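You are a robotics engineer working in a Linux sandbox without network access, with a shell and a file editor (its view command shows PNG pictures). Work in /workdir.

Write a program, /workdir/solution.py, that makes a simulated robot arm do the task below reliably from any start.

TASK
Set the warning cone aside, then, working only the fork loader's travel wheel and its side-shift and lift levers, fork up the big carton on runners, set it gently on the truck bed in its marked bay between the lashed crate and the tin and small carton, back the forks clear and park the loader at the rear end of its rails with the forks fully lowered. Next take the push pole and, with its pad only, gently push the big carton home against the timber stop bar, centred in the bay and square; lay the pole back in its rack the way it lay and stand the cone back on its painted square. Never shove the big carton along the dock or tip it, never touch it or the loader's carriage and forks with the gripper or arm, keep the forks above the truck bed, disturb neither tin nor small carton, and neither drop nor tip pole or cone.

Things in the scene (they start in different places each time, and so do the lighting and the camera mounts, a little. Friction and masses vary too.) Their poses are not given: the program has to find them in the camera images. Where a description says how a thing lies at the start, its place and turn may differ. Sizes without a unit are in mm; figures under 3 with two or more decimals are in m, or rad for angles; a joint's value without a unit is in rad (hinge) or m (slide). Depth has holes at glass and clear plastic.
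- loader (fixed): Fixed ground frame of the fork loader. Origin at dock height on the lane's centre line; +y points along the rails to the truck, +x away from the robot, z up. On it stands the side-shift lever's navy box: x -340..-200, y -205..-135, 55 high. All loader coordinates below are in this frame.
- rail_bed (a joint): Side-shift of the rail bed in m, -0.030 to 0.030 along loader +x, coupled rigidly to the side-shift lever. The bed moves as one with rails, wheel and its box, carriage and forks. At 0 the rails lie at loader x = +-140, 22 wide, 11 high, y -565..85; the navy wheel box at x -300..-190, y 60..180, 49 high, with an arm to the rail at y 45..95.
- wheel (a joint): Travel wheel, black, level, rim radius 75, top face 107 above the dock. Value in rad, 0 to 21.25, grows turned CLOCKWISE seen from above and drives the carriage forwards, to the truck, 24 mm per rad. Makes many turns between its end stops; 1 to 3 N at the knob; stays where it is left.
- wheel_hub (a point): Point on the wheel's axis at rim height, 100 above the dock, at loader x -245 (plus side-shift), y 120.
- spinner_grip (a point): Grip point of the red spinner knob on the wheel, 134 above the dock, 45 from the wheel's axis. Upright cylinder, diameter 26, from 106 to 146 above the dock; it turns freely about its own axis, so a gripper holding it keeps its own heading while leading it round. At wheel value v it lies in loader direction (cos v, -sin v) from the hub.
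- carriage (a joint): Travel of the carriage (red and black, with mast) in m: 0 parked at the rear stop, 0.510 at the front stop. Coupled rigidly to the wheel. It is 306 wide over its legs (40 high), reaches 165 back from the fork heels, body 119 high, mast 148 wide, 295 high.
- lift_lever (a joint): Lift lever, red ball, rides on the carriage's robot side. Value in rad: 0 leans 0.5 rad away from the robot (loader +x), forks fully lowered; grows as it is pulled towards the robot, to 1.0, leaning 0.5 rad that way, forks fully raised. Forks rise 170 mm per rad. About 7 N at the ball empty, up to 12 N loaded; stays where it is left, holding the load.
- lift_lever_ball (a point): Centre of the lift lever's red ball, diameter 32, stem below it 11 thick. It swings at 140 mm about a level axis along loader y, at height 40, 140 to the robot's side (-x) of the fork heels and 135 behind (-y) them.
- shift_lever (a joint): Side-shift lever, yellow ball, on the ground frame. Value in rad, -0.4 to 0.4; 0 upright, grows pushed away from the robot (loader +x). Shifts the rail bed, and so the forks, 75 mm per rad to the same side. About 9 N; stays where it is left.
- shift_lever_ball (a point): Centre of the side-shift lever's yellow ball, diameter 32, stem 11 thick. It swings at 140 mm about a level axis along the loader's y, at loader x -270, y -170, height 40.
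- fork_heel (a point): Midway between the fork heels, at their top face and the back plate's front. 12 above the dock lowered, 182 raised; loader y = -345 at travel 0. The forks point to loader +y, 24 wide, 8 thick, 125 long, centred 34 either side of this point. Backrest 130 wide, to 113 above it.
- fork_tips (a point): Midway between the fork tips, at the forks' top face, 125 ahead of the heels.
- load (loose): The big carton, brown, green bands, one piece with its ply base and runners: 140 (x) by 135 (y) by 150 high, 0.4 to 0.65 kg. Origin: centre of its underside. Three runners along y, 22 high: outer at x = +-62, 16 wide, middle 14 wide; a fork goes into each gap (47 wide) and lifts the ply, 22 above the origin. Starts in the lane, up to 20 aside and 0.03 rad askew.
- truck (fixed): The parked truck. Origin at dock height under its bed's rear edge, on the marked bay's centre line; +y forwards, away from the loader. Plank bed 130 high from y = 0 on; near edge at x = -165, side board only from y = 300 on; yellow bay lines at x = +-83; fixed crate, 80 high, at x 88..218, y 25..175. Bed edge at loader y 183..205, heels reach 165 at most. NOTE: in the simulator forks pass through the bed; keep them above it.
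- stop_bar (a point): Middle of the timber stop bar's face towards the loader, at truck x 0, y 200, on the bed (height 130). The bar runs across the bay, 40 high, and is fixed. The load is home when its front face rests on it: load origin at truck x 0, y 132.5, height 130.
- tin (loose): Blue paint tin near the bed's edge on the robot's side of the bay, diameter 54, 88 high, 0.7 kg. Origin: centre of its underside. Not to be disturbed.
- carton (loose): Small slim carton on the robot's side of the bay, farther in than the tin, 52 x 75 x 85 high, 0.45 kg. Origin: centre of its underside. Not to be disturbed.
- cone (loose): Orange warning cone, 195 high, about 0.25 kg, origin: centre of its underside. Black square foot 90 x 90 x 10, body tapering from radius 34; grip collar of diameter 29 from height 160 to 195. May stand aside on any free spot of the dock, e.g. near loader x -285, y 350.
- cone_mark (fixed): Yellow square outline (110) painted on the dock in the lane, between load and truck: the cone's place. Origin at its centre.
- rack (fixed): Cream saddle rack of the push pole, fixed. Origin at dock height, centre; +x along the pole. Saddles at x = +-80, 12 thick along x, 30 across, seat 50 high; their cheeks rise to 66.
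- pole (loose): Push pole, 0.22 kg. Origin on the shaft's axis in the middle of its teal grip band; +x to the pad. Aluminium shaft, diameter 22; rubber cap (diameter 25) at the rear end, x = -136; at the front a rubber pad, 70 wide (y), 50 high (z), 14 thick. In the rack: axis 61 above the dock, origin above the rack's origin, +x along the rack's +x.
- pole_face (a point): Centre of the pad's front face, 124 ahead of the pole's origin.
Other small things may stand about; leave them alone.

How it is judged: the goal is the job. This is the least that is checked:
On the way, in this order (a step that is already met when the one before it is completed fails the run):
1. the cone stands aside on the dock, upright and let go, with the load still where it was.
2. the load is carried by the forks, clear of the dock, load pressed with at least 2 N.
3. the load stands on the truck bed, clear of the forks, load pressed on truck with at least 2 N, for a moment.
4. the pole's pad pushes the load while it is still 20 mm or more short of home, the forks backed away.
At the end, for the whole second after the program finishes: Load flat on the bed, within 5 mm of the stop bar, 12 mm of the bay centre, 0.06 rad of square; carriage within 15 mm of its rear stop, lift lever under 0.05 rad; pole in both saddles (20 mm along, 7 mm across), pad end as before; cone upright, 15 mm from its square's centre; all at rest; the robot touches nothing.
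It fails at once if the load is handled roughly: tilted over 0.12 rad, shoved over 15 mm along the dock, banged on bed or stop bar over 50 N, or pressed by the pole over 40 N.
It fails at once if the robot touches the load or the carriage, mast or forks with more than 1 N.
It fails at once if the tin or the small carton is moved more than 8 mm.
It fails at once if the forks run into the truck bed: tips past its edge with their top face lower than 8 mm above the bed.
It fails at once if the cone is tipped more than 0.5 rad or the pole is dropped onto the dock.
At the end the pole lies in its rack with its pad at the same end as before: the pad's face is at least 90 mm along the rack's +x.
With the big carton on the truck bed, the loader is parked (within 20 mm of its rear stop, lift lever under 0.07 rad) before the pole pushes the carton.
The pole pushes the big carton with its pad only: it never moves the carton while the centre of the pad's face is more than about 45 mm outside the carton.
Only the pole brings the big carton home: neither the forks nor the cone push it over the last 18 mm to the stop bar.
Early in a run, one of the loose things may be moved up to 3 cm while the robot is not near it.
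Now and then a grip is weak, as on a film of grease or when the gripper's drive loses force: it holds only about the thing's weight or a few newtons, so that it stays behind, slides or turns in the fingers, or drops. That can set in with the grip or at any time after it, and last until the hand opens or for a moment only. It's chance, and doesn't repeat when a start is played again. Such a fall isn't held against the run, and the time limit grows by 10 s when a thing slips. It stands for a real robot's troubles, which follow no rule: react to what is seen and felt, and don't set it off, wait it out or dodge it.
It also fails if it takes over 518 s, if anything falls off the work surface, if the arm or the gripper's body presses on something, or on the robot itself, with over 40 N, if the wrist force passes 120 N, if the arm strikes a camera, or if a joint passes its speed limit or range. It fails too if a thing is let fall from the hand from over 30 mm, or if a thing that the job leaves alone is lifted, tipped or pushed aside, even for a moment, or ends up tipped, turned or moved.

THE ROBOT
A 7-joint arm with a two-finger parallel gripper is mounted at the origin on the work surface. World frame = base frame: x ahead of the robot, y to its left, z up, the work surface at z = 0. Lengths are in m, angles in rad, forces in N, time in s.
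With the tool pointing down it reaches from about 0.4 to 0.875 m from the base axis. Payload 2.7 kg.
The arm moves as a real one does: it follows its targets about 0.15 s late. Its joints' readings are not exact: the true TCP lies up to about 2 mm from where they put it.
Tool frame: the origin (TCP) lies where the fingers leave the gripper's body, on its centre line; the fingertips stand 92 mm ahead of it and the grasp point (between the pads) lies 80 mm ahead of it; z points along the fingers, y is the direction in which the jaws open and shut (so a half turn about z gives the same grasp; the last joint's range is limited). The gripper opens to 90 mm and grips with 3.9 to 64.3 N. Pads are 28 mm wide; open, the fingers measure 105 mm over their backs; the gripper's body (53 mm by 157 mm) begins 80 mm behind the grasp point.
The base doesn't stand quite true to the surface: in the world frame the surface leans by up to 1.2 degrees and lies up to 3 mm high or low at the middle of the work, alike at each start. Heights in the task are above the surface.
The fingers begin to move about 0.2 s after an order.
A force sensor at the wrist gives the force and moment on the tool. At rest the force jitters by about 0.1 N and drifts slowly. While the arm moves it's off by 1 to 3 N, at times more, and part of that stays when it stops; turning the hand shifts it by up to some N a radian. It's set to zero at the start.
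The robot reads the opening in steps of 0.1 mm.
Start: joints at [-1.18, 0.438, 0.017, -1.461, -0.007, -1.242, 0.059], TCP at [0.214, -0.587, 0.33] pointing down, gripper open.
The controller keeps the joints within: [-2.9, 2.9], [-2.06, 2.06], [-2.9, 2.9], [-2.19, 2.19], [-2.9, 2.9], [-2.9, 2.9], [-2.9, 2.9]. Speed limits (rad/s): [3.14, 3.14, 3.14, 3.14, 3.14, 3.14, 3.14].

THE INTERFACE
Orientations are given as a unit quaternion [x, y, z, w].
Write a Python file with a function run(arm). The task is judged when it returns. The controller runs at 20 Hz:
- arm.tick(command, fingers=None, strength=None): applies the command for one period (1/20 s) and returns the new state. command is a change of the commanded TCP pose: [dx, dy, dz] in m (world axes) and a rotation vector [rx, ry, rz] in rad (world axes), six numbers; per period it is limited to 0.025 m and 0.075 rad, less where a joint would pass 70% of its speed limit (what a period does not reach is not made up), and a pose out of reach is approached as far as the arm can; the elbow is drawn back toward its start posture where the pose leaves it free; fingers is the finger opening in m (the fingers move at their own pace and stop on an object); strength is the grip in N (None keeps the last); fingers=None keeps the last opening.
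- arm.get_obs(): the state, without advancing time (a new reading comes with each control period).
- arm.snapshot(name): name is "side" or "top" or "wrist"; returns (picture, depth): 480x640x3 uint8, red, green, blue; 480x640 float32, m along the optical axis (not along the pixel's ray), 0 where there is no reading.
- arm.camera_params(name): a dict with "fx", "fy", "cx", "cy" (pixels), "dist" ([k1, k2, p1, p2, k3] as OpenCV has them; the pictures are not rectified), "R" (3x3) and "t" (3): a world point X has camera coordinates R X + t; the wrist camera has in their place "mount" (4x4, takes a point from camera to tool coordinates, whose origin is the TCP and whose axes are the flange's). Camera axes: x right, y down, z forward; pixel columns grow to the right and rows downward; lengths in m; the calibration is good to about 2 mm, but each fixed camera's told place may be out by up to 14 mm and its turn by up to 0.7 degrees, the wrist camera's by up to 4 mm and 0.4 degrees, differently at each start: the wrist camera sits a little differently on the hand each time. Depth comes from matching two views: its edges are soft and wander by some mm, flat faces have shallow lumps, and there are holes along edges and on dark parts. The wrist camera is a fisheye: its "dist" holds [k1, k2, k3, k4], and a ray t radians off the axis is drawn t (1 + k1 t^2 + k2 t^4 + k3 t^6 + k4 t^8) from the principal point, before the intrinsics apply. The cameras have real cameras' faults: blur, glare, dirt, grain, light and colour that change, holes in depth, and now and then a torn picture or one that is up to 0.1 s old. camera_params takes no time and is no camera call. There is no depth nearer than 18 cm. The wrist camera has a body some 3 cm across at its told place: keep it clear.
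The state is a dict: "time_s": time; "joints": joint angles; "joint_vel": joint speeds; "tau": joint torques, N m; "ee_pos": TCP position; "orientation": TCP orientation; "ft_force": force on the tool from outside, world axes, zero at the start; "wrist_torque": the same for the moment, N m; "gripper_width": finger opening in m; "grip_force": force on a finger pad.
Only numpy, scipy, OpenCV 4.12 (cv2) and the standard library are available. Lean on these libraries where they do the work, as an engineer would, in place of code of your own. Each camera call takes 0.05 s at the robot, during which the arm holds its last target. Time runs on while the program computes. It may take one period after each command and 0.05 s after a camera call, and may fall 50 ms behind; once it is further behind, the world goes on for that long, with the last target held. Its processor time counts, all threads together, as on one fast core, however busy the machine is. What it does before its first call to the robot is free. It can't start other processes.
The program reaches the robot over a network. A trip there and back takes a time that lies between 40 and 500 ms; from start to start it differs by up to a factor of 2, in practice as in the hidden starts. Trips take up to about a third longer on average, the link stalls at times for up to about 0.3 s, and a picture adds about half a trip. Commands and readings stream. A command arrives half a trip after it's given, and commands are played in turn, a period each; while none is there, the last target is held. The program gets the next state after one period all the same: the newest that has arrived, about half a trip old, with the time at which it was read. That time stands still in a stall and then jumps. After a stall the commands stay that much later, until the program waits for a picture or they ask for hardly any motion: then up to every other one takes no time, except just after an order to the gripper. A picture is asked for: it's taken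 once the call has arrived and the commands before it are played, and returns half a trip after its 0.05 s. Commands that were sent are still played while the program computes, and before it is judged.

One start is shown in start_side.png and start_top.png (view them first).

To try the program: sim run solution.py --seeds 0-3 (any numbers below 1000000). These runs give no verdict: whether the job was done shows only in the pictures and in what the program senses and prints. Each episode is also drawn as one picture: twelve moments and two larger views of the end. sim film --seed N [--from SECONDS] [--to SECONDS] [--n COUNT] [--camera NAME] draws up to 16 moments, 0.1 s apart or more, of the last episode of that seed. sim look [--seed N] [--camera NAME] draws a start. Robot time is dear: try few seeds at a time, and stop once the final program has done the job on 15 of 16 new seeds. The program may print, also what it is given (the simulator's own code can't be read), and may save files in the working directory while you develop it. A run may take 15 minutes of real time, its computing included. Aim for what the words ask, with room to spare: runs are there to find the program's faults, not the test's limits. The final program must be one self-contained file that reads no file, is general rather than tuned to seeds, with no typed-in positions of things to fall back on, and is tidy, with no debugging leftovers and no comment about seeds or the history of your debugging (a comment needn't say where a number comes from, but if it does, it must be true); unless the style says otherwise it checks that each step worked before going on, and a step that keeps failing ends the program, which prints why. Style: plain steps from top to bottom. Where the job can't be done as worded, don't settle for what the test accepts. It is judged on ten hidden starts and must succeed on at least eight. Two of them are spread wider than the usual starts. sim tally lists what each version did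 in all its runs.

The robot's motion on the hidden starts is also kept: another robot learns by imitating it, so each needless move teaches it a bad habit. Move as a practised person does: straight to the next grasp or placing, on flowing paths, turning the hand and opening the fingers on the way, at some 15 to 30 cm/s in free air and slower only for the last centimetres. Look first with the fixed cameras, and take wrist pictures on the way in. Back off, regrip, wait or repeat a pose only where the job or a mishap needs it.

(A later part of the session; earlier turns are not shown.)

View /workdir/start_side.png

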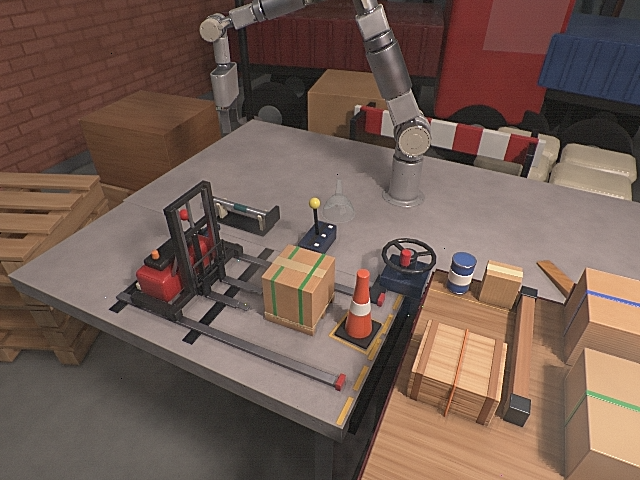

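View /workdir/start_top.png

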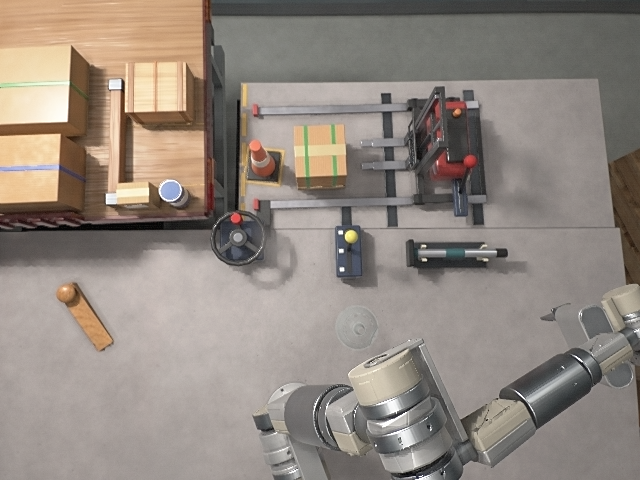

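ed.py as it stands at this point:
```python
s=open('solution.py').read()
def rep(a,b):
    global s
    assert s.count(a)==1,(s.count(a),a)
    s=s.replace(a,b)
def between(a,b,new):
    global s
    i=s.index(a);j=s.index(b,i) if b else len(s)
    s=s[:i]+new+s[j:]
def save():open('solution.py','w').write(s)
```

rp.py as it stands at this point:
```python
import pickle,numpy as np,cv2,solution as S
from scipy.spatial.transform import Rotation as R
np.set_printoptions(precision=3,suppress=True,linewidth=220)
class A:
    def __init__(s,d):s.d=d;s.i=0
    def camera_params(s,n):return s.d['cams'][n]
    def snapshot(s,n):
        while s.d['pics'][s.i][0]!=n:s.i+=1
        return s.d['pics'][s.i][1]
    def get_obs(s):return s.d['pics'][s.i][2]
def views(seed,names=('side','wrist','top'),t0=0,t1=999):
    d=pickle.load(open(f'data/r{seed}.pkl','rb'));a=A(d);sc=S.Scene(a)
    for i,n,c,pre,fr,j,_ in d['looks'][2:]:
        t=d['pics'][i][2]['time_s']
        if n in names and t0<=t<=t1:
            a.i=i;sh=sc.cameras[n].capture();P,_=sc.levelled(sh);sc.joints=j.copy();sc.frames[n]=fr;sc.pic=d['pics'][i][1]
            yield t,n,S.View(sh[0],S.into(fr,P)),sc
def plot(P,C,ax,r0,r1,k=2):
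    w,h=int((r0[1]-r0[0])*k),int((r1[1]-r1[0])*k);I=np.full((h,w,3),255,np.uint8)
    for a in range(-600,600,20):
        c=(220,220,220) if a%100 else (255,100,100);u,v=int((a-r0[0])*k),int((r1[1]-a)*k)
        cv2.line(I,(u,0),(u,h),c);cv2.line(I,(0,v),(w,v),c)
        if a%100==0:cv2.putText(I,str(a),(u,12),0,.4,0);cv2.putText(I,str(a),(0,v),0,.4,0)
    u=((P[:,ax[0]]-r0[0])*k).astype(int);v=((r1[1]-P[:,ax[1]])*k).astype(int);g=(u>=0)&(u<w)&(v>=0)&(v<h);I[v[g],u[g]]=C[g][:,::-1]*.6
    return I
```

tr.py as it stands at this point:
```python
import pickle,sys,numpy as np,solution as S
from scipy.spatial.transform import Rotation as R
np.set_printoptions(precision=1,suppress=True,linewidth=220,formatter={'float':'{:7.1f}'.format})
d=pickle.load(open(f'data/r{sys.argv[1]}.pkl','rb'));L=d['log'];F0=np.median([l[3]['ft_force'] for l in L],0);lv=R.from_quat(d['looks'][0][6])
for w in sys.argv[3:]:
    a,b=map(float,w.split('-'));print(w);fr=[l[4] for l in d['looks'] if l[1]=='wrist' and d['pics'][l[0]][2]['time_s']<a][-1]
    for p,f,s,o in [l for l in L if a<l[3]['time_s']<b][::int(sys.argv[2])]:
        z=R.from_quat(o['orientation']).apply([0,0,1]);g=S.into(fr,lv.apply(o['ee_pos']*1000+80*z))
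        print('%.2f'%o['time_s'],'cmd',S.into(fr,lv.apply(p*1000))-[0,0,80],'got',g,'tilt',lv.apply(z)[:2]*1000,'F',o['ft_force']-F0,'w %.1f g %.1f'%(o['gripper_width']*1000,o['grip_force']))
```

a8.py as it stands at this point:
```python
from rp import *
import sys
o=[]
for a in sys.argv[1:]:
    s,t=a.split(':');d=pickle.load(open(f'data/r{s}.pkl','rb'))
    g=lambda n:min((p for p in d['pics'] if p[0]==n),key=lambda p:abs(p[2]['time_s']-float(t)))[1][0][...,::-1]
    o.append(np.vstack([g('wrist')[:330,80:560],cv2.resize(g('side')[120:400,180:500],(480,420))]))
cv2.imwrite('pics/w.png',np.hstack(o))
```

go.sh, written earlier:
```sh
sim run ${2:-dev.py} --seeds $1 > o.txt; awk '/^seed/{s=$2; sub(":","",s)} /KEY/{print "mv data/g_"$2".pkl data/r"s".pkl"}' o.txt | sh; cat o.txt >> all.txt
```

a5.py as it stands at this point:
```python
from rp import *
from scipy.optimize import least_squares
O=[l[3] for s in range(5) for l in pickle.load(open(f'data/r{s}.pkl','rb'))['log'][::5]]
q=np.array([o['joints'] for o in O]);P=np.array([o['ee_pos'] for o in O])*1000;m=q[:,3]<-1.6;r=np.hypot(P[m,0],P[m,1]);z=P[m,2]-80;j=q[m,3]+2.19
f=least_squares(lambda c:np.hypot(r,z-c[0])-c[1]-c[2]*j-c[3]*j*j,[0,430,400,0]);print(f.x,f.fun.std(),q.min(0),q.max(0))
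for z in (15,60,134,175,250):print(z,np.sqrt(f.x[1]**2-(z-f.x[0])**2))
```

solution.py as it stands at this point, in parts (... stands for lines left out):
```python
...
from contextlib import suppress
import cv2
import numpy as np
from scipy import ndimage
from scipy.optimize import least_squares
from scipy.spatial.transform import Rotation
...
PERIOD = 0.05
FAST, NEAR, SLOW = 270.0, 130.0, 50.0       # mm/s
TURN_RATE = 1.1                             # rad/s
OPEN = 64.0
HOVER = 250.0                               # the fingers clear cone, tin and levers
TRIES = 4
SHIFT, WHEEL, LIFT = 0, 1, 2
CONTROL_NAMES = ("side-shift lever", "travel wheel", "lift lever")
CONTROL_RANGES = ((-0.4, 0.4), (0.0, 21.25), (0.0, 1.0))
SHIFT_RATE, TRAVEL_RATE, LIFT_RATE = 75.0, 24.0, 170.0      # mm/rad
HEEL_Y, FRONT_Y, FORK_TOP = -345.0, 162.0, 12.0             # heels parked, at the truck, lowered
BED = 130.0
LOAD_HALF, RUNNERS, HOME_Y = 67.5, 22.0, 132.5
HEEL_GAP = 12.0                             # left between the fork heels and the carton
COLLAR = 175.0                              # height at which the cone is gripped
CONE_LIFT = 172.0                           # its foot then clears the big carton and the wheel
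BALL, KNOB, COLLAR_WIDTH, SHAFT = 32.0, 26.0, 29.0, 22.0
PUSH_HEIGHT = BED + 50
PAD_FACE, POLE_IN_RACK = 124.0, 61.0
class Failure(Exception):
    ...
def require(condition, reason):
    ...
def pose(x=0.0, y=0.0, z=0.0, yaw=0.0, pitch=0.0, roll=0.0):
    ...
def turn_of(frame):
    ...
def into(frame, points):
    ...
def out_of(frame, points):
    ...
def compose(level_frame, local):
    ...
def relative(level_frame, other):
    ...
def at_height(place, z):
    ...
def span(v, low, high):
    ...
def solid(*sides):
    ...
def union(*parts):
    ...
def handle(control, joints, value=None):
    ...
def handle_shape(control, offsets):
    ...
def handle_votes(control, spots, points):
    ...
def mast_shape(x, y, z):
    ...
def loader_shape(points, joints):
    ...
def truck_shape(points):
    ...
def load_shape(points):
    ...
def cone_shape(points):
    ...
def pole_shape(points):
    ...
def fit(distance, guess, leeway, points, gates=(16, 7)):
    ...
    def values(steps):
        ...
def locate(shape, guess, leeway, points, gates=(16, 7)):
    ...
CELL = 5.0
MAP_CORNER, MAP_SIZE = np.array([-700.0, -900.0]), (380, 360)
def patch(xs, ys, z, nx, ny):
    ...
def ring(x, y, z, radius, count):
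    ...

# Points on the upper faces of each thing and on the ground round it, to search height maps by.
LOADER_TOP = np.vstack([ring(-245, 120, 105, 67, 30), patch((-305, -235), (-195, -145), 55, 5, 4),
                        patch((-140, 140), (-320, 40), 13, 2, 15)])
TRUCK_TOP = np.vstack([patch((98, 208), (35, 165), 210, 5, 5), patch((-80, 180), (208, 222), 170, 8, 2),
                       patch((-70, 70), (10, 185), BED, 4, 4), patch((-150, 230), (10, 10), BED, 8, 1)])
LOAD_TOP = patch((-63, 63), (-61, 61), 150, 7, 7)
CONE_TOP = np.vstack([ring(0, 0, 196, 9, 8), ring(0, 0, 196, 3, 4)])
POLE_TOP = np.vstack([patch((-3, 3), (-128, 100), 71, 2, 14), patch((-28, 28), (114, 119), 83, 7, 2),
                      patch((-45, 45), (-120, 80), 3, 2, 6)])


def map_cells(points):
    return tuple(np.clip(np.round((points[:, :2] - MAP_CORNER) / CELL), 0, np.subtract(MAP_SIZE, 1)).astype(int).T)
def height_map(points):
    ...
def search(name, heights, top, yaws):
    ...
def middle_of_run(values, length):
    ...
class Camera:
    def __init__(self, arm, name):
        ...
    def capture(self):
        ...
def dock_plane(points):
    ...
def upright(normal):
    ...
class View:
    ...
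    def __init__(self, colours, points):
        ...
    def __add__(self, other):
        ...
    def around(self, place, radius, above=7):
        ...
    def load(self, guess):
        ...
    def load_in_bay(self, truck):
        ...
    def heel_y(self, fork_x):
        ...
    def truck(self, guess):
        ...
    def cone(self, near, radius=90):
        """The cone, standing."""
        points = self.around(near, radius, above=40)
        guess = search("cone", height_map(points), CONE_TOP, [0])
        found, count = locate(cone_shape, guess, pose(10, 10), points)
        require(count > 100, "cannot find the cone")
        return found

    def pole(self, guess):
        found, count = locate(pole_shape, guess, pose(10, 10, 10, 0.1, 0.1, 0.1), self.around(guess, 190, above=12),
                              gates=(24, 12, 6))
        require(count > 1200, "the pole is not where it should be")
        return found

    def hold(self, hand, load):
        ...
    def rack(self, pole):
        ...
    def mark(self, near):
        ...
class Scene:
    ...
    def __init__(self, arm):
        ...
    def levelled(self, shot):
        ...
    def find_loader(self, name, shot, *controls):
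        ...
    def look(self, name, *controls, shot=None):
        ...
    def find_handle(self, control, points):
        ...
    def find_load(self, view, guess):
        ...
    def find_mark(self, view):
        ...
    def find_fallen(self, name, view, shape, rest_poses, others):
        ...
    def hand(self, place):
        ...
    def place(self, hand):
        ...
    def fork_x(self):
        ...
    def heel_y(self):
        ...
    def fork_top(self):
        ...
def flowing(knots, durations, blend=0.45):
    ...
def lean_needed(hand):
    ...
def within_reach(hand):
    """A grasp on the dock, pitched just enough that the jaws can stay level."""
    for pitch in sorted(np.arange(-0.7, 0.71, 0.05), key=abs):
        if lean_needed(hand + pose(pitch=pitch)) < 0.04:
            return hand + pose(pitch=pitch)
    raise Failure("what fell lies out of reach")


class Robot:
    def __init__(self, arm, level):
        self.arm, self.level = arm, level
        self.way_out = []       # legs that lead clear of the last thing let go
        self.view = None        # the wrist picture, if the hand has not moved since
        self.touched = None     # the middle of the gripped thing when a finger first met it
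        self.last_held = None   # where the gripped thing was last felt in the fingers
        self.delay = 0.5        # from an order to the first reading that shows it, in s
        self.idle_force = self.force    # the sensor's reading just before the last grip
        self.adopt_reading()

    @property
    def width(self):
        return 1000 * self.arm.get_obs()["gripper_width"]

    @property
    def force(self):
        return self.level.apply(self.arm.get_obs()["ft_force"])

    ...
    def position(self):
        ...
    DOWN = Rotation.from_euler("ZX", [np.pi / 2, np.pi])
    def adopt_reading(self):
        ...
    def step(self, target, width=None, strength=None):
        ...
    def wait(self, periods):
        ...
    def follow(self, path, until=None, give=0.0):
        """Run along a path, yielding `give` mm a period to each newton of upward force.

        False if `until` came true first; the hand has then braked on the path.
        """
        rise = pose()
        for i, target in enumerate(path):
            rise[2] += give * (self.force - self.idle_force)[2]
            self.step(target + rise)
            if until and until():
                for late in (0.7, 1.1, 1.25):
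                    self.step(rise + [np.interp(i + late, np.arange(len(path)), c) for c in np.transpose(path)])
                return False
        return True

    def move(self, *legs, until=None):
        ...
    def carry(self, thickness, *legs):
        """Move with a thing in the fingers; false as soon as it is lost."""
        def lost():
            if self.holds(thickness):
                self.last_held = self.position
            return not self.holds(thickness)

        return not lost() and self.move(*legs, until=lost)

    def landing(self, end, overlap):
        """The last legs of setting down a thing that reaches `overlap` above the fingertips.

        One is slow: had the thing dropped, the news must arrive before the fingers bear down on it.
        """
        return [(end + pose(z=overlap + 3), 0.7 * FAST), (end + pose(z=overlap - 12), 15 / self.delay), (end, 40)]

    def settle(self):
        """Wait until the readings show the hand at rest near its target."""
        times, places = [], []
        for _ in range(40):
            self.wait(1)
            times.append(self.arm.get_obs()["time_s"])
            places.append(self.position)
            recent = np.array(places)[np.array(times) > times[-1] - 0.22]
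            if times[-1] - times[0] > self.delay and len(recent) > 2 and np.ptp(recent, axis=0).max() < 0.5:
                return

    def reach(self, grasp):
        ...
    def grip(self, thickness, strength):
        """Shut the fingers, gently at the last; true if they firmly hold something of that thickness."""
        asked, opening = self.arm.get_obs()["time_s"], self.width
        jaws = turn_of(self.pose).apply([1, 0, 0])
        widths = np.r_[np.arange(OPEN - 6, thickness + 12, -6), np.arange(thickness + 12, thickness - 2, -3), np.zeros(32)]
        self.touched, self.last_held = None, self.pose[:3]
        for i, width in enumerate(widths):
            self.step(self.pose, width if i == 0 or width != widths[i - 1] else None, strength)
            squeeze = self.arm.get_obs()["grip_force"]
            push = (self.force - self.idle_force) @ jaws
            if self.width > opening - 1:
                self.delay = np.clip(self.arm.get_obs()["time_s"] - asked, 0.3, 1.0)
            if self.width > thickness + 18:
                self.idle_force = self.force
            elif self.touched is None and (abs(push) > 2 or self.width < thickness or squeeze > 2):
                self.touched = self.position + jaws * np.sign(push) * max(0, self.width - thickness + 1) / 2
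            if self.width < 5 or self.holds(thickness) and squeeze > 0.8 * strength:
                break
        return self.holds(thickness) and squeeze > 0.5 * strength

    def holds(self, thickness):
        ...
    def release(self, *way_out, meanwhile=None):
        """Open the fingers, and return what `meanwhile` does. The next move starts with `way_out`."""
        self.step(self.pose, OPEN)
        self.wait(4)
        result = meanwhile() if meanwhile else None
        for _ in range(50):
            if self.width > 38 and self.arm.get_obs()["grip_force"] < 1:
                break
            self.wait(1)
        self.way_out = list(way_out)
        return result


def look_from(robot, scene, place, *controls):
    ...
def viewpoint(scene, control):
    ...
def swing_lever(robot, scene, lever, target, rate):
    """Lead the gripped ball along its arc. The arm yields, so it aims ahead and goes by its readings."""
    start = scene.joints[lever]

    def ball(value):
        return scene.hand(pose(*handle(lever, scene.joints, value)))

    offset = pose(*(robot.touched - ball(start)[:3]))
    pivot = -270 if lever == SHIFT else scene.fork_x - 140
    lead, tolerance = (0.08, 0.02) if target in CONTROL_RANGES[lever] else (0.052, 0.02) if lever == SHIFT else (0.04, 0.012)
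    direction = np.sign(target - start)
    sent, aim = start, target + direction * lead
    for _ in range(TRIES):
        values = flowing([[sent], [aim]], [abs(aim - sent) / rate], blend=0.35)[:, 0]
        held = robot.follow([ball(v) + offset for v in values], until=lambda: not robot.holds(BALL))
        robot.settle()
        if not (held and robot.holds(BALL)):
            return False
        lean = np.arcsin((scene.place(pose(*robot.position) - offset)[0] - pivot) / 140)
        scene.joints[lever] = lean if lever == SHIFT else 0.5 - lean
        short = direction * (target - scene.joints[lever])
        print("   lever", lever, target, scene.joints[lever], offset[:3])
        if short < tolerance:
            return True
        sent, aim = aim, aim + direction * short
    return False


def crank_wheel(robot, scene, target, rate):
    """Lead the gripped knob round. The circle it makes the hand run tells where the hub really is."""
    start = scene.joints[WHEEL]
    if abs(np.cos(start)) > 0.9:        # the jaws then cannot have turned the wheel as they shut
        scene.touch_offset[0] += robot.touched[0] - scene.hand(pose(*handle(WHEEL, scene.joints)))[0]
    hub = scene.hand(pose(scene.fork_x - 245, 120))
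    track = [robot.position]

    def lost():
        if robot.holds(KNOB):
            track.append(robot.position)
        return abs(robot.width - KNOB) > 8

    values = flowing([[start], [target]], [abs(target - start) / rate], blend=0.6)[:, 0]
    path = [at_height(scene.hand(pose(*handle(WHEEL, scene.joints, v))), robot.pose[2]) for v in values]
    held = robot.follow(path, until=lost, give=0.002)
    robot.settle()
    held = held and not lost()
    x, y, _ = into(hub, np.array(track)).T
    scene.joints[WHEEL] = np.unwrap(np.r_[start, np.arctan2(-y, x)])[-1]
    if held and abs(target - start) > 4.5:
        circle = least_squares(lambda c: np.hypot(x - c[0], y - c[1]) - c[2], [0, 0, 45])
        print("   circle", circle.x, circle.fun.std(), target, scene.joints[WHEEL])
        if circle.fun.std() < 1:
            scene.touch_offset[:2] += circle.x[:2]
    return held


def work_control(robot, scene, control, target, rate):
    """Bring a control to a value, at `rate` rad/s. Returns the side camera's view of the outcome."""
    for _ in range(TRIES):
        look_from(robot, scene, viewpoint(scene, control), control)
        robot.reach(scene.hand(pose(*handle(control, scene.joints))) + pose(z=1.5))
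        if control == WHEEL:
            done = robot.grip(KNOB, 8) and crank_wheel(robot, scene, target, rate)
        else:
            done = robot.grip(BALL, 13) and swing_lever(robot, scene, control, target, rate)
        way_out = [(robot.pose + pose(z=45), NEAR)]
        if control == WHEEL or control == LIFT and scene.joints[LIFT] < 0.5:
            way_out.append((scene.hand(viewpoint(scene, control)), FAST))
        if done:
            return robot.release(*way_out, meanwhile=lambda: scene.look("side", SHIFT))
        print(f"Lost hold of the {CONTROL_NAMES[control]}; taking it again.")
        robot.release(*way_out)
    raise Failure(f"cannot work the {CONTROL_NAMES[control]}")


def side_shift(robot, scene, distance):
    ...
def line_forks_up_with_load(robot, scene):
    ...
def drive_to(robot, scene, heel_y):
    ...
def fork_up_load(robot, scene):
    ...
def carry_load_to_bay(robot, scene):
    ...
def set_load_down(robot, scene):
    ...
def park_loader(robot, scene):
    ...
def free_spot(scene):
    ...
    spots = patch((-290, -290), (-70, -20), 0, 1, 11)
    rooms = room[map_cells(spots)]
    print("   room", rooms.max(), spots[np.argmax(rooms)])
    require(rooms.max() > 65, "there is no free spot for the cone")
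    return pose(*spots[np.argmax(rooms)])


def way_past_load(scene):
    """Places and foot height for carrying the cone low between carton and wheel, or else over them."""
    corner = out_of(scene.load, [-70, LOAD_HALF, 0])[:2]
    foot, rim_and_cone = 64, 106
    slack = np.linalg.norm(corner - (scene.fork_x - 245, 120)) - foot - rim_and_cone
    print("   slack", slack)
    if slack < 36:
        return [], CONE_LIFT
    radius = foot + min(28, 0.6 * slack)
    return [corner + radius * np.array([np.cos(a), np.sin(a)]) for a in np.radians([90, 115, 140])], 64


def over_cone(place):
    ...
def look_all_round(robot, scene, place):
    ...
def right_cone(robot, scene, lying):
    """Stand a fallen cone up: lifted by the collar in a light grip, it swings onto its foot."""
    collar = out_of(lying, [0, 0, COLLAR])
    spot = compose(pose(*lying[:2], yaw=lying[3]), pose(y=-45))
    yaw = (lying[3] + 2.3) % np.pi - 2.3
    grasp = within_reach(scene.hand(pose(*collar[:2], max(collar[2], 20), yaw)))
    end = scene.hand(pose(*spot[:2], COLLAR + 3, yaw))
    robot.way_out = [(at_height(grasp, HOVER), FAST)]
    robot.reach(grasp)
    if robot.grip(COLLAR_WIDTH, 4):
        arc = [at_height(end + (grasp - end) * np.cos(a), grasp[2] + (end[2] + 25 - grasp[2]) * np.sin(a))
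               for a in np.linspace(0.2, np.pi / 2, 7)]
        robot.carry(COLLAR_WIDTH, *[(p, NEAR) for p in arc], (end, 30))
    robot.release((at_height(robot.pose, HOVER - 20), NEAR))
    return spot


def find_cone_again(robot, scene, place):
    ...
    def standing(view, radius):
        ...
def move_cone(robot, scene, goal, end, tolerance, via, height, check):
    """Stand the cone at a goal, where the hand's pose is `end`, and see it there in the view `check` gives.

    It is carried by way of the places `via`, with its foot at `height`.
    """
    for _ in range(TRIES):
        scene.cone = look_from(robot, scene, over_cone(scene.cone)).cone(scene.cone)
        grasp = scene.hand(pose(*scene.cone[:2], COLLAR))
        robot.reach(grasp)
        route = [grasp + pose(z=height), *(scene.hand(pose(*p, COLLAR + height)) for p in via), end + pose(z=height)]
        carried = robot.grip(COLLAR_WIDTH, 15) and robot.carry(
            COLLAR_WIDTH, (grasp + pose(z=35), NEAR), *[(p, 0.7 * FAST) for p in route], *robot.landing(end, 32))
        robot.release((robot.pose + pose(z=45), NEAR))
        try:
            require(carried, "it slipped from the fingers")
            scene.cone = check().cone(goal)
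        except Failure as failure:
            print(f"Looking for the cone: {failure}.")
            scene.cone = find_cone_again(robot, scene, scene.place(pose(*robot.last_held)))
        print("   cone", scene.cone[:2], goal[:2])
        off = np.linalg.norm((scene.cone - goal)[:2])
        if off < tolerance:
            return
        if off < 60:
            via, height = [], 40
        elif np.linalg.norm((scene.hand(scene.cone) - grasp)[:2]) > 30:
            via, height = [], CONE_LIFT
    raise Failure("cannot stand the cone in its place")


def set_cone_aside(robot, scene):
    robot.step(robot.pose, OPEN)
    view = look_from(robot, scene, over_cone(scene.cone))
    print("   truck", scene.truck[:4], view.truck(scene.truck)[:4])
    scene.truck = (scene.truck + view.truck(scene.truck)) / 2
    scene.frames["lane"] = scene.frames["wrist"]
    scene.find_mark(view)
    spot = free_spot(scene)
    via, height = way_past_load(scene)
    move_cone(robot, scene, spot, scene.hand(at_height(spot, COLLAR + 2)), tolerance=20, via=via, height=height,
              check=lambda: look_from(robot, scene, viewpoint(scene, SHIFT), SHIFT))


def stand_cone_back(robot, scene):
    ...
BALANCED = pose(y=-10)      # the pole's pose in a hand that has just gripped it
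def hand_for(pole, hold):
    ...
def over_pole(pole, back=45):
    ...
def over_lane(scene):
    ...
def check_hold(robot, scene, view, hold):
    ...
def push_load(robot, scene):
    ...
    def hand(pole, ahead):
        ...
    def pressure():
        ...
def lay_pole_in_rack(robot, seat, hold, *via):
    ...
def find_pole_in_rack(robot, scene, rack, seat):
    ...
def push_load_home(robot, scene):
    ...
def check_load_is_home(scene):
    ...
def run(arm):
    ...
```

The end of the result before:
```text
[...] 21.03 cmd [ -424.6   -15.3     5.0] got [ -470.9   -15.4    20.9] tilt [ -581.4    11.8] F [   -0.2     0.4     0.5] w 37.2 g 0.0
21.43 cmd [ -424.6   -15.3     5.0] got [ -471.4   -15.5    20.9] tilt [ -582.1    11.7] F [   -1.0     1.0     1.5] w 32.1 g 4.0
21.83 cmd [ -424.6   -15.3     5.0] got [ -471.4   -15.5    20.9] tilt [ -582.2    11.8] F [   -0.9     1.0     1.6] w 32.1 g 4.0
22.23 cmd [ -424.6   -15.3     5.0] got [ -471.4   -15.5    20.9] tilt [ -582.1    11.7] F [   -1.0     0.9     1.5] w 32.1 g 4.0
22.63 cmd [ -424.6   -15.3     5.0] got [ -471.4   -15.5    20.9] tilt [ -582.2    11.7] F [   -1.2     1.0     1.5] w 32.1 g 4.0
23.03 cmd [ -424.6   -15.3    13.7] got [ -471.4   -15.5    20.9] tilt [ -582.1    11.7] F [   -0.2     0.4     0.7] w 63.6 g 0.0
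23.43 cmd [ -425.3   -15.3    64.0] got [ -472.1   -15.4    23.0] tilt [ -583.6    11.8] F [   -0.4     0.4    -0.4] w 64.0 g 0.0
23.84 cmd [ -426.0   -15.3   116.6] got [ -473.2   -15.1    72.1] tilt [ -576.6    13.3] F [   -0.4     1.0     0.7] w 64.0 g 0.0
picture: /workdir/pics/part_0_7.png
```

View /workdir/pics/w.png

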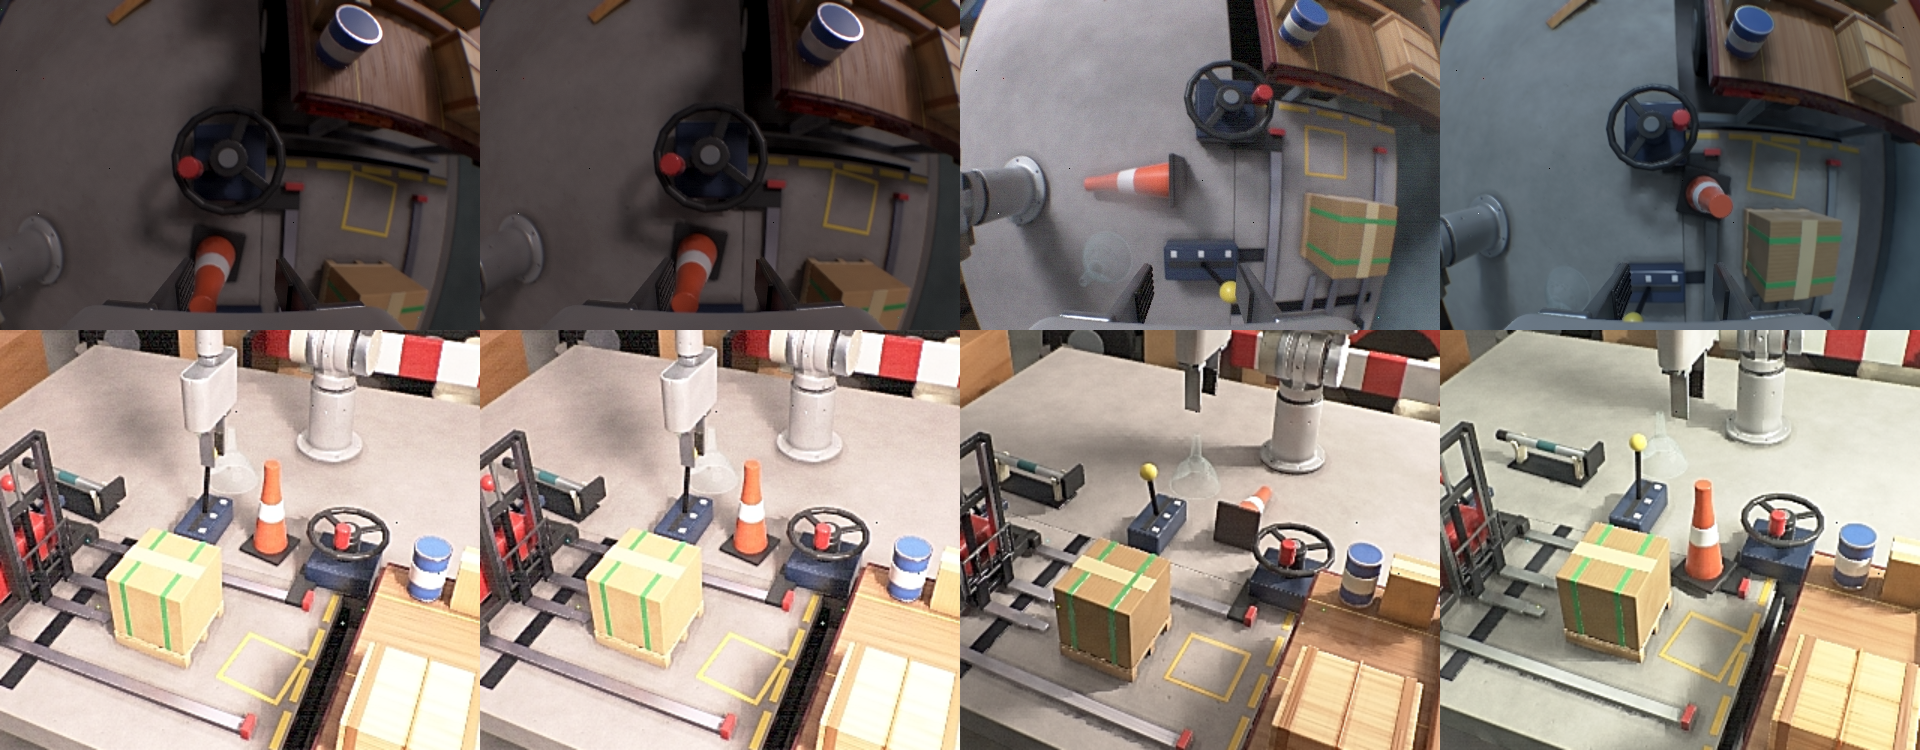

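```bash
cd /workdir; cat > e6.py <<'E'
from ed import *
between('    track = [robot.position]','def work_control','''    track, gripped = [robot.position], [True]

    def lost():
        track.append(robot.position)
        gripped.append(robot.width > KNOB - 3 and robot.squeeze > 0.5)
        return abs(robot.width - KNOB) > 8

    values = flowing([[start], [target]], [abs(target - start) / rate], blend=0.6)[:, 0]
    path = [at_height(scene.hand(pose(*handle(WHEEL, scene.joints, v))), robot.pose[2]) for v in values]
    held = robot.follow(path, until=lost, give=0.002) and robot.settle(until=lost)
    x, y, _ = into(hub, np.array(track)).T
    scene.joints[WHEEL] = np.unwrap(np.r_[start, np.arctan2(-y, x)])[1:][gripped][-1]
    if held and abs(target - start) > 4.5:
        circle = least_squares(lambda c: np.hypot(x - c[0], y - c[1]) - c[2], [0, 0, 45])
        print("   circle", circle.x, circle.fun.std(), target, scene.joints[WHEEL])
        if circle.fun.std() < 0.6:
            scene.touch_offset[:2] += circle.x[:2]
    return held


''')
rep('''    def settle(self):
        """Wait until the readings show the hand at rest near its target."""''','''    def settle(self, until=None):
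        """Wait until the readings show that the hand has come to rest; false if `until` came true first."""''')
rep('''            times.append(self''','''            if until and until():
                return False
            times.append(self''')
rep('''max() < 0.5:
                return
''','''max() < 0.5:
                break
        return True
''')
rep('''        held = robot.follow([ball(v) + offset for v in values], until=lambda: not robot.holds(BALL))
        robot.settle()
        if not (held and robot.holds(BALL)):
''','''        if not (robot.follow([ball(v) + offset for v in values], until=lost) and robot.settle(until=lost)):
''')
rep('''    offset = pose(*(robot.touched''','''    def lost():
        return not robot.holds(BALL)

    offset = pose(*(robot.touched''')
rep('''    @property
    def force(self):''','''    @property
    def squeeze(self):
        return self.arm.get_obs()["grip_force"]

    @property
    def force(self):''')
rep('''            squeeze = self.arm.get_obs()["grip_force"]\n''','')
s_=None
import ed
ed.s=ed.s.replace(' squeeze >',' self.squeeze >').replace('self.arm.get_obs()["grip_force"] < 1','self.squeeze < 1')
between('''        """The cone, standing."""''','    def pole(self','''        """The cone, standing on the dock or on a rail, from its collar."""
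        points = self.around(near, radius, above=150)
        top = points[span(points[:, 2], 186, 214) < 0]
        guess = search("cone", height_map(top * (1, 1, 0)), COLLAR_TOP, [0])
        found, count = locate(cone_shape, guess, pose(10, 10, 10), points)
        require(count > 60, "cannot find the cone")
        return found

''')
rep("CONE_TOP = np.vstack([ring(0, 0, 196, 9, 8), ring(0, 0, 196, 3, 4)])","COLLAR_TOP = np.vstack([ring(0, 0, 0, 9, 8), ring(0, 0, 0, 3, 4)])")
rep("grasp = scene.hand(pose(*scene.cone[:2], COLLAR))","grasp = scene.hand(scene.cone + pose(z=COLLAR))")
rep("for p in via), end + pose(z=height)]","for p in via)]")
rep('''*[(p, 0.7 * FAST) for p in route], *robot.landing(end, 32))''','''*[(p, 0.6 * FAST) for p in route], *robot.landing(end, 32))''')
rep("via, height = [], CONE_LIFT","via, height = [goal[:2]], CONE_LIFT")
rep("def way_past_load(scene):","def way_past_load(scene, goal):");rep("way_past_load(scene)\n","way_past_load(scene, spot)\n")
rep("return [], CONE_LIFT","return [goal[:2]], CONE_LIFT")
rep("overlap + 3), 0.7 * FAST)","overlap + 3), 0.6 * FAST)")
rep("collar = out_of(lying, [0, 0, COLLAR])","collar = out_of(lying, [0, 0, COLLAR + 7])")
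rep("COLLAR + 3, yaw))","COLLAR + 8, yaw))")
rep("if robot.grip(COLLAR_WIDTH, 4):","if robot.grip(COLLAR_WIDTH + 1.5, 4):");rep("robot.carry(COLLAR_WIDTH, *[(p, NEAR)","robot.carry(COLLAR_WIDTH + 1.5, *[(p, NEAR)")
rep('scene.cone[:2], goal[:2])','scene.cone[:3], goal[:2])')
ed.save()
E
python3 e6.py; cat > a9.py <<'E'
from rp import *
for s in (2,3,4,8):
  print(S.Scene(A(pickle.load(open(f'data/r{s}.pkl','rb')))).cone[:3])
  for t,n,v,sc in views(s,('wrist',)):
    if t<16 or t>108:
      for g in (sc.cone,S.pose(-300,-40)):
        try:print(s,round(t),v.cone(g)[:3])
        except S.Failure:pass
E
python3 a9.py
cat > faults.json <<'E'
{"13658":[[8,1,20,25,3],[13,2,12,200,0],[25,1,2,16,1],[25,2,45,10,1]],
 "76244":[[15,1,38,10,1],[8,2,50,20,3],[25,1,62,10,1]],
 "52636":[[15,1,26,10,1],[13,3,5,200,0],[25,1,118,8,0.1],[15,3,25,10,1]]}
E
sh go.sh 5-7 inj.py; grep -v ' look ' o.txt
```

```text
[-6.993 65.569 -1.247]
2 6 [-6.454 63.184  0.431]
2 14 [-298.072  -36.271    0.471]
2 110 [-298.328  -36.011    0.636]
2 117 [-4.197 59.214  0.522]
[-20.599  75.516  -0.221]
3 6 [-21.184  73.894  -0.254]
3 14 [-297.317  -36.463   -0.405]
3 114 [-298.136  -36.446   -0.395]
3 122 [-18.206  73.007  -0.38 ]
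[ 8.89  74.135 -0.454]
4 7 [ 9.729 72.926  0.047]
4 16 [-300.489  -37.14     0.043]
4 119 [-299.519  -37.083    0.092]
4 127 [10.999 70.925  0.2  ]
[17.782 56.763  0.029]
8 6 [16.778 58.923 -0.706]
8 15 [-300.512  -40.847   -0.609]
8 113 [-302.469  -40.91    -0.6  ]
8 121 [23.318 55.608 -0.686]
seed 5: stopped at 183.07 s: the program stopped with an error, or used up its computing time (183.07 s, 1.94 s of it while the program computed)
  peaks (forces smoothed over 0.04 s; joint_speed as a share of its limit): {'wrist_N': 25.06, 'joint_speed': 0.26}
  printed:
    Traceback (most recent call last):
      File "/workdir/inj.py", line 25, in run
        D['run'](arm,Inj)
        ~~~~~~~~^^^^^^^^^
      File "<string>", line 26, in run
    OSError: [Errno 27] File too large
    6.9    truck [-10.879 205.013   0.     -0.017] [-10.718 203.284   0.     -0.021]
    7.0    room 90.0 [-290.  -40.    0.]
    7.0    slack 50.147164257981984
    16.6    cone [-291.05   -35.745    0.158] [-290.  -40.]
    16.6    load [ -18.755 -116.675    0.341   -0.031] -32.37561552422983
    20.9    lever 0 -0.25006368180951166 -0.23143748558648314 [-4.719  0.519  1.951]
    22.0    load [ -15.426 -112.969   -0.746   -0.036] 0.2949337829940806
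    28.2 INJECT 8 1 20 25 3
    30.4 Lost hold of the travel wheel; taking it again.
    41.1    heel -192.46905946315127 -192.32075869361753 -193.0
    47.7 INJECT 13 2 12 200 0
    48.7 Lost hold of the lift lever; taking it again.
    58.0    lever 2 1.0 0.9903542841732678 [-0.371 -0.108  2.425]
    58.9    load [ -15.571 -108.172  158.734   -0.038] on forks 0.7784085416538336 16.649027701377776
    58.9    load [ -15.571 -108.172  158.734   -0.038] 5.804509926166526
    65.1    lever 0 -0.14060144225757287 -0.12908535015582376 [-0.08   0.047  1.892]
    66.2    load [  -7.908 -109.35   158.555   -0.031] -1.8582864849027168
    78.4    circle [ 0.137 -2.191 44.942] 0.9675632041013033 21.125 21.067537747766032
    79.5    heel 162.0 160.62090594638477 163.0
    79.5    load on truck [  4.042  36.146 158.269  -0.009]
    86.3    lever 2 0.7852941176470588 0.8016735746572213 [1.227 1.087 2.265]
    87.5    lever 2 0.7852941176470588 0.7836607357668378 [1.227 1.087 2.265]
    90.7    load on truck [  3.63   35.852 130.273  -0.014] forks 145.2171489532798
    103.8    circle [ 0.724  0.151 45.134] 0.5410282040809862 0.0625 -0.013153720507822682
    105.1    heel -343.5 -345.31568929218776 -345.0
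    105.1    load on truck [  3.389  36.132 130.531  -0.009]
    113.7    lever 2 0.0 0.002829482966308139 [ 1.866 -0.025 -0.358]
    117.5    pole [-266.693 -485.86    60.58    -0.142    0.002    0.003] rack [-266.834 -486.85    61.      -0.142    0.       0.   ]
    120.3 INJECT 25 1 2 16 1
    122.0 The pole slipped from the fingers; looking for it.
    125.7    pole [-2.979  3.629 -0.448  0.004  0.003  0.926]
    130.4 INJECT 25 2 45 10 1
    133.2    hold [  6.88  -65.049 -72.934   0.      0.689   0.   ]
    133.2 The pole slipped from the fingers; looking for it.
    138.5    fallen pole [ -32.082 -213.371   22.797   -0.654    0.017    0.009] 2115 2416 [np.int64(2115), np.int64(1952), np.int64(1536), np.int64(1539)]
    150.0    pole [-2.112  1.062 -0.438 -0.009  0.003 -0.019]
    157.6    hold [ -6.898 -15.893   1.058   0.     -0.008   0.   ]
    162.4    push 9.137259738428275 [-0.522  1.343  0.6    0.003]
    162.5    hold [ 0.31  -7.335 -0.575  0.     0.001  0.   ]
    170.7    pole [-1.936 -1.96  -0.435  0.005  0.004 -0.027]
    170.7    mark 0.4196525514125824 [ 3.275 60.123  0.    -0.135  0.     0.   ]
    182.8    cone [ 4.459 62.268  0.408] [ 3.275 60.123]
    182.8 The job is done.
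    KEY 13658
seed 6: stopped at 164.49 s: the program stopped with an error, or used up its computing time (164.49 s, 2.01 s of it while the program computed)
  peaks (forces smoothed over 0.04 s; joint_speed as a share of its limit): {'wrist_N': 25.09, 'joint_speed': 0.21}
  printed:
    Traceback (most recent call last):
      File "/workdir/inj.py", line 25, in run
        D['run'](arm,Inj)
        ~~~~~~~~^^^^^^^^^
      File "<string>", line 26, in run
    OSError: [Errno 27] File too large
    6.1    truck [  4.051 187.065   0.      0.014] [  5.136 183.538   0.      0.013]
    6.2    room 91.92388155425118 [-290.  -35.    0.]
    6.2    slack 61.20176098892756
    10.2 INJECT 15 1 38 10 1
    12.4 Looking for the cone: it slipped from the fingers.
    14.1    cone [-204.59   -19.896   -0.23 ] [-290.  -35.]
    24.6    cone [-287.747  -32.94    -0.28 ] [-290.  -35.]
    24.6    load [  19.007 -103.427   -0.12    -0.008] -2.5839457851536523
    27.9    lever 0 0.2534256493341528 0.24593374489835895 [-6.097  0.639  1.814]
    28.8    load [  19.709 -100.211   -0.266    0.019] 2.2183481618098533
    37.8    circle [ 0.461 -0.177 44.981] 0.4975547791979372 6.887049697167465 6.902618403489658
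    38.7    heel -179.71080726798084 -179.3371583162482 -179.0
    47.2    lever 2 1.0 1.0034844752872787 [ 1.731 -0.068  0.929]
    48.0    load [ 20.281 -98.702 159.171  -0.026] on forks 2.581945764649415 13.135064311266945
    48.0    load [ 20.281 -98.702 159.171  -0.026] -16.42537548923959
    53.7    lever 0 0.01698229861090919 0.03387340638996825 [ 1.743 -0.042  2.164]
    54.5    load [  4.363 -99.482 159.353  -0.028] -0.5068924632628953
    61.8 INJECT 8 2 50 20 3
    63.6 Lost hold of the travel wheel; taking it again.
    74.0    circle [-0.366  1.579 44.806] 0.21376901285506916 21.125 21.165373856570014
    74.9    heel 162.0 162.96897255768033 163.0
    74.9    load on truck [  0.336  52.802 159.764  -0.019]
    81.1    lever 2 0.7852941176470588 0.7824325404123964 [1.023 1.304 2.219]
    83.8    load on truck [  0.23   52.444 129.977  -0.022] forks 145.68065403260655
    97.0    circle [ 0.586  0.017 45.18 ] 0.24369319917721755 0.0625 0.02167222715104691
    98.0    heel -343.5 -344.4798665483749 -345.0
    98.0    load on truck [  0.49   52.519 129.8    -0.022]
    106.4    lever 2 0.0 -0.0009694818964376406 [ 1.569  0.006 -0.048]
    109.9    pole [-293.361 -496.225   60.36    -0.046    0.002    0.003] rack [-293.361 -496.225   61.      -0.046    0.       0.   ]
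    115.4 INJECT 25 1 62 10 1
    117.1    hold [ -1.224   6.767 -37.258   0.     -1.528   0.   ]
    117.9 The pole slipped from the fingers; looking for it.
    122.1    fallen pole [66.485 -9.999 18.64  -0.121  0.053  3.123] 2746 3036 [np.int64(2745), np.int64(2746), np.int64(2284), np.int64(2284)]
    133.7    pole [-1.953 -2.721 -0.727 -0.003  0.004  0.009]
    140.9    hold [ -5.986 -17.106   1.461   0.     -0.004   0.   ]
    144.9    push 7.328907719400088 [-0.381  0.276  0.015  0.008]
    145.0    hold [ -0.236 -11.222  -2.602   0.     -0.003   0.   ]
    153.0    pole [-1.486 -1.573 -0.717 -0.002  0.003 -0.036]
    153.0    mark 0.5607801079750061 [ 4.991 56.352  0.     0.015  0.     0.   ]
    164.3    cone [ 8.648 59.73  -0.179] [ 4.991 56.352]
    164.3 The job is done.
    KEY 76244
seed 7: ran (35.39 s, 0.71 s of it while the program computed)
  peaks (forces smoothed over 0.04 s; joint_speed as a share of its limit): {'wrist_N': 4.01, 'joint_speed': 0.2}
  printed:
    6.5    truck [ 11.704 192.985   0.     -0.012] [  8.812 193.094   0.     -0.011]
    6.5    room 90.0 [-290.  -40.    0.]
    6.5    slack 54.561070976032454
    10.1 INJECT 15 1 26 10 1
    12.7 Looking for the cone: it slipped from the fingers.
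    15.0    cone [-79.149  32.843   5.165] [-290.  -40.]
    20.6 Looking for the cone: it slipped from the fingers.
    22.5    cone [-77.829  33.488   5.048] [-290.  -40.]
    26.4 Looking for the cone: it slipped from the fingers.
    28.1    cone [-77.363  34.467   5.062] [-290.  -40.]
    32.0 Looking for the cone: it slipped from the fingers.
    33.8    cone [-76.958  34.841   5.108] [-290.  -40.]
    33.8 Stopped: cannot stand the cone in its place.
    KEY 52636
seed 5 drawn, picture: /workdir/pics/film_33_5.png
seed 6 drawn, picture: /workdir/pics/film_33_6.png
seed 7 drawn, picture: /workdir/pics/film_33_7.png
3 run
```

```bash
cd /workdir; rm -f data/r5.pkl data/r6.pkl; python3 tr.py 7 4 17-21 | cut -c1-200; python3 a8.py 7:15 7:22; cp pics/film_33_5.png pics/f.png
```

View /workdir/pics/w.png

```bash
cd /workdir; sed -n 1,480p solution.py
```

```bash
cd /workdir; sed -n '481,$p' solution.py
```

```text
17-21
17.03 cmd [  -78.6    19.6   248.4] got [  -78.7    13.6   260.7] tilt [    0.4     2.0] F [   -0.0    -0.0    -0.1] w 64.0 g 0.0
17.23 cmd [  -78.5    31.9   219.4] got [  -78.7    13.6   260.7] tilt [    0.5     1.9] F [   -0.1     0.0    -0.1] w 64.0 g 0.0
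17.43 cmd [  -78.5    34.7   194.6] got [  -78.6    13.8   259.6] tilt [   -1.2     1.6] F [   -0.9    -0.3     0.3] w 64.0 g 0.0
17.62 cmd [  -78.5    34.7   182.4] got [  -76.2    19.6   245.1] tilt [    3.8     2.0] F [    0.3    -0.3     0.2] w 64.0 g 0.0
17.83 cmd [  -78.5    34.7   180.1] got [  -78.2    32.0   214.5] tilt [   -0.8     2.7] F [    0.3    -0.0    -0.7] w 64.0 g 0.0
18.02 cmd [  -78.5    34.7   180.1] got [  -78.6    34.9   193.3] tilt [   -1.4     1.7] F [    0.3    -0.2     0.2] w 64.0 g 0.0
18.22 cmd [  -78.5    34.7   180.1] got [  -78.6    35.5   183.2] tilt [   -0.8     1.9] F [    0.0    -0.3    -0.0] w 64.0 g 0.0
18.41 cmd [  -78.5    34.7   180.1] got [  -78.3    35.7   181.3] tilt [    0.4     2.1] F [    0.0    -0.0     0.1] w 64.0 g 0.0
18.61 cmd [  -78.5    34.7   180.1] got [  -78.3    35.8   181.2] tilt [    0.6     2.1] F [    0.0    -0.2     0.1] w 56.5 g 0.0
18.81 cmd [  -78.5    34.7   180.1] got [  -78.3    35.9   181.0] tilt [    0.4     2.1] F [    0.0    -0.1     0.1] w 37.2 g 0.0
19.02 cmd [  -78.5    34.7   180.1] got [  -78.4    34.8   181.1] tilt [    0.3     1.1] F [   -0.6     0.4     0.1] w 32.0 g 13.9
19.22 cmd [  -78.5    34.7   180.1] got [  -78.4    34.5   181.1] tilt [    0.4     0.8] F [   -0.3     0.2    -0.2] w 31.9 g 13.8
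19.42 cmd [  -78.5    34.7   180.1] got [  -78.4    34.2   181.1] tilt [    0.3     0.6] F [   -0.5     0.4    -0.3] w 31.9 g 13.8
19.62 cmd [  -78.5    34.7   180.1] got [  -78.4    34.3   181.1] tilt [    0.2     1.4] F [   -0.3     0.2     0.1] w 31.9 g 13.8
19.83 cmd [  -78.5    34.7   180.1] got [  -78.4    34.3   181.1] tilt [    0.3     1.6] F [   -0.3     0.3     0.2] w 31.9 g 13.8
20.01 cmd [  -78.5    34.7   180.1] got [  -78.4    34.3   181.1] tilt [    0.3     1.7] F [   -0.2     0.2     0.3] w 31.9 g 13.8
20.23 cmd [  -78.5    34.7   180.1] got [  -78.5    34.3   181.1] tilt [    0.3     1.8] F [   -0.2     0.3     0.4] w 31.9 g 13.8
20.43 cmd [  -78.5    34.7   180.1] got [  -78.4    34.5   181.0] tilt [    0.2     1.6] F [    0.6    -0.2     3.9] w 31.9 g 13.9
20.63 cmd [  -78.5    34.7   180.1] got [  -78.6    34.6   180.6] tilt [   -0.5     1.5] F [   -0.0    -0.1     0.0] w 42.0 g 0.0
20.83 cmd [  -78.5    34.7   184.8] got [  -78.6    34.6   180.5] tilt [   -0.7     1.5] F [   -0.0     0.0     0.0] w 62.5 g 0.0
```

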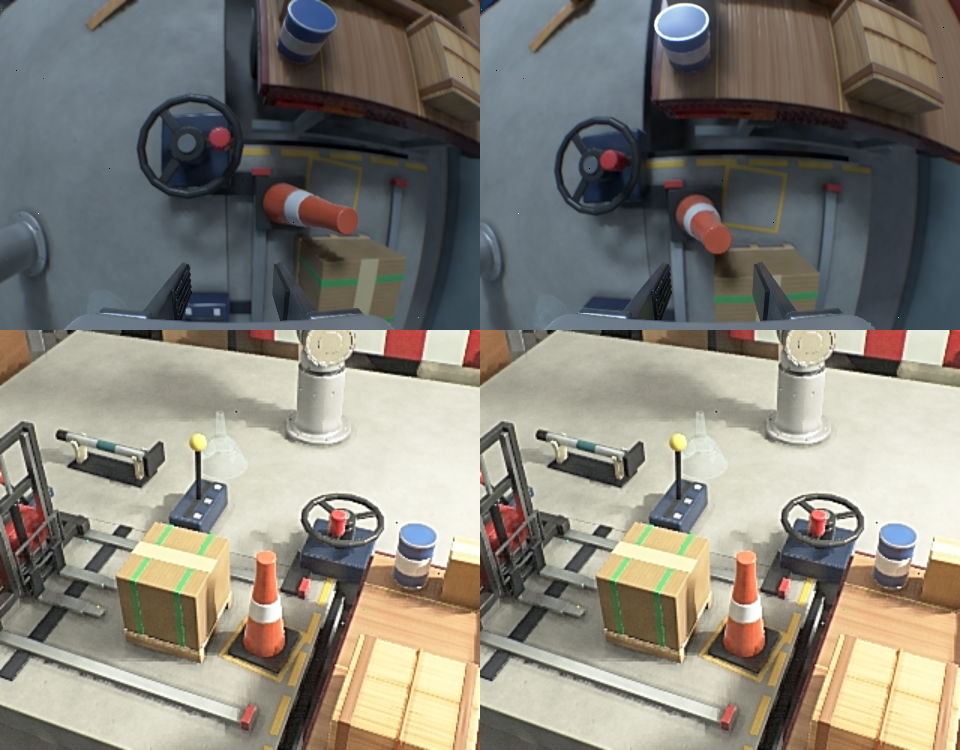

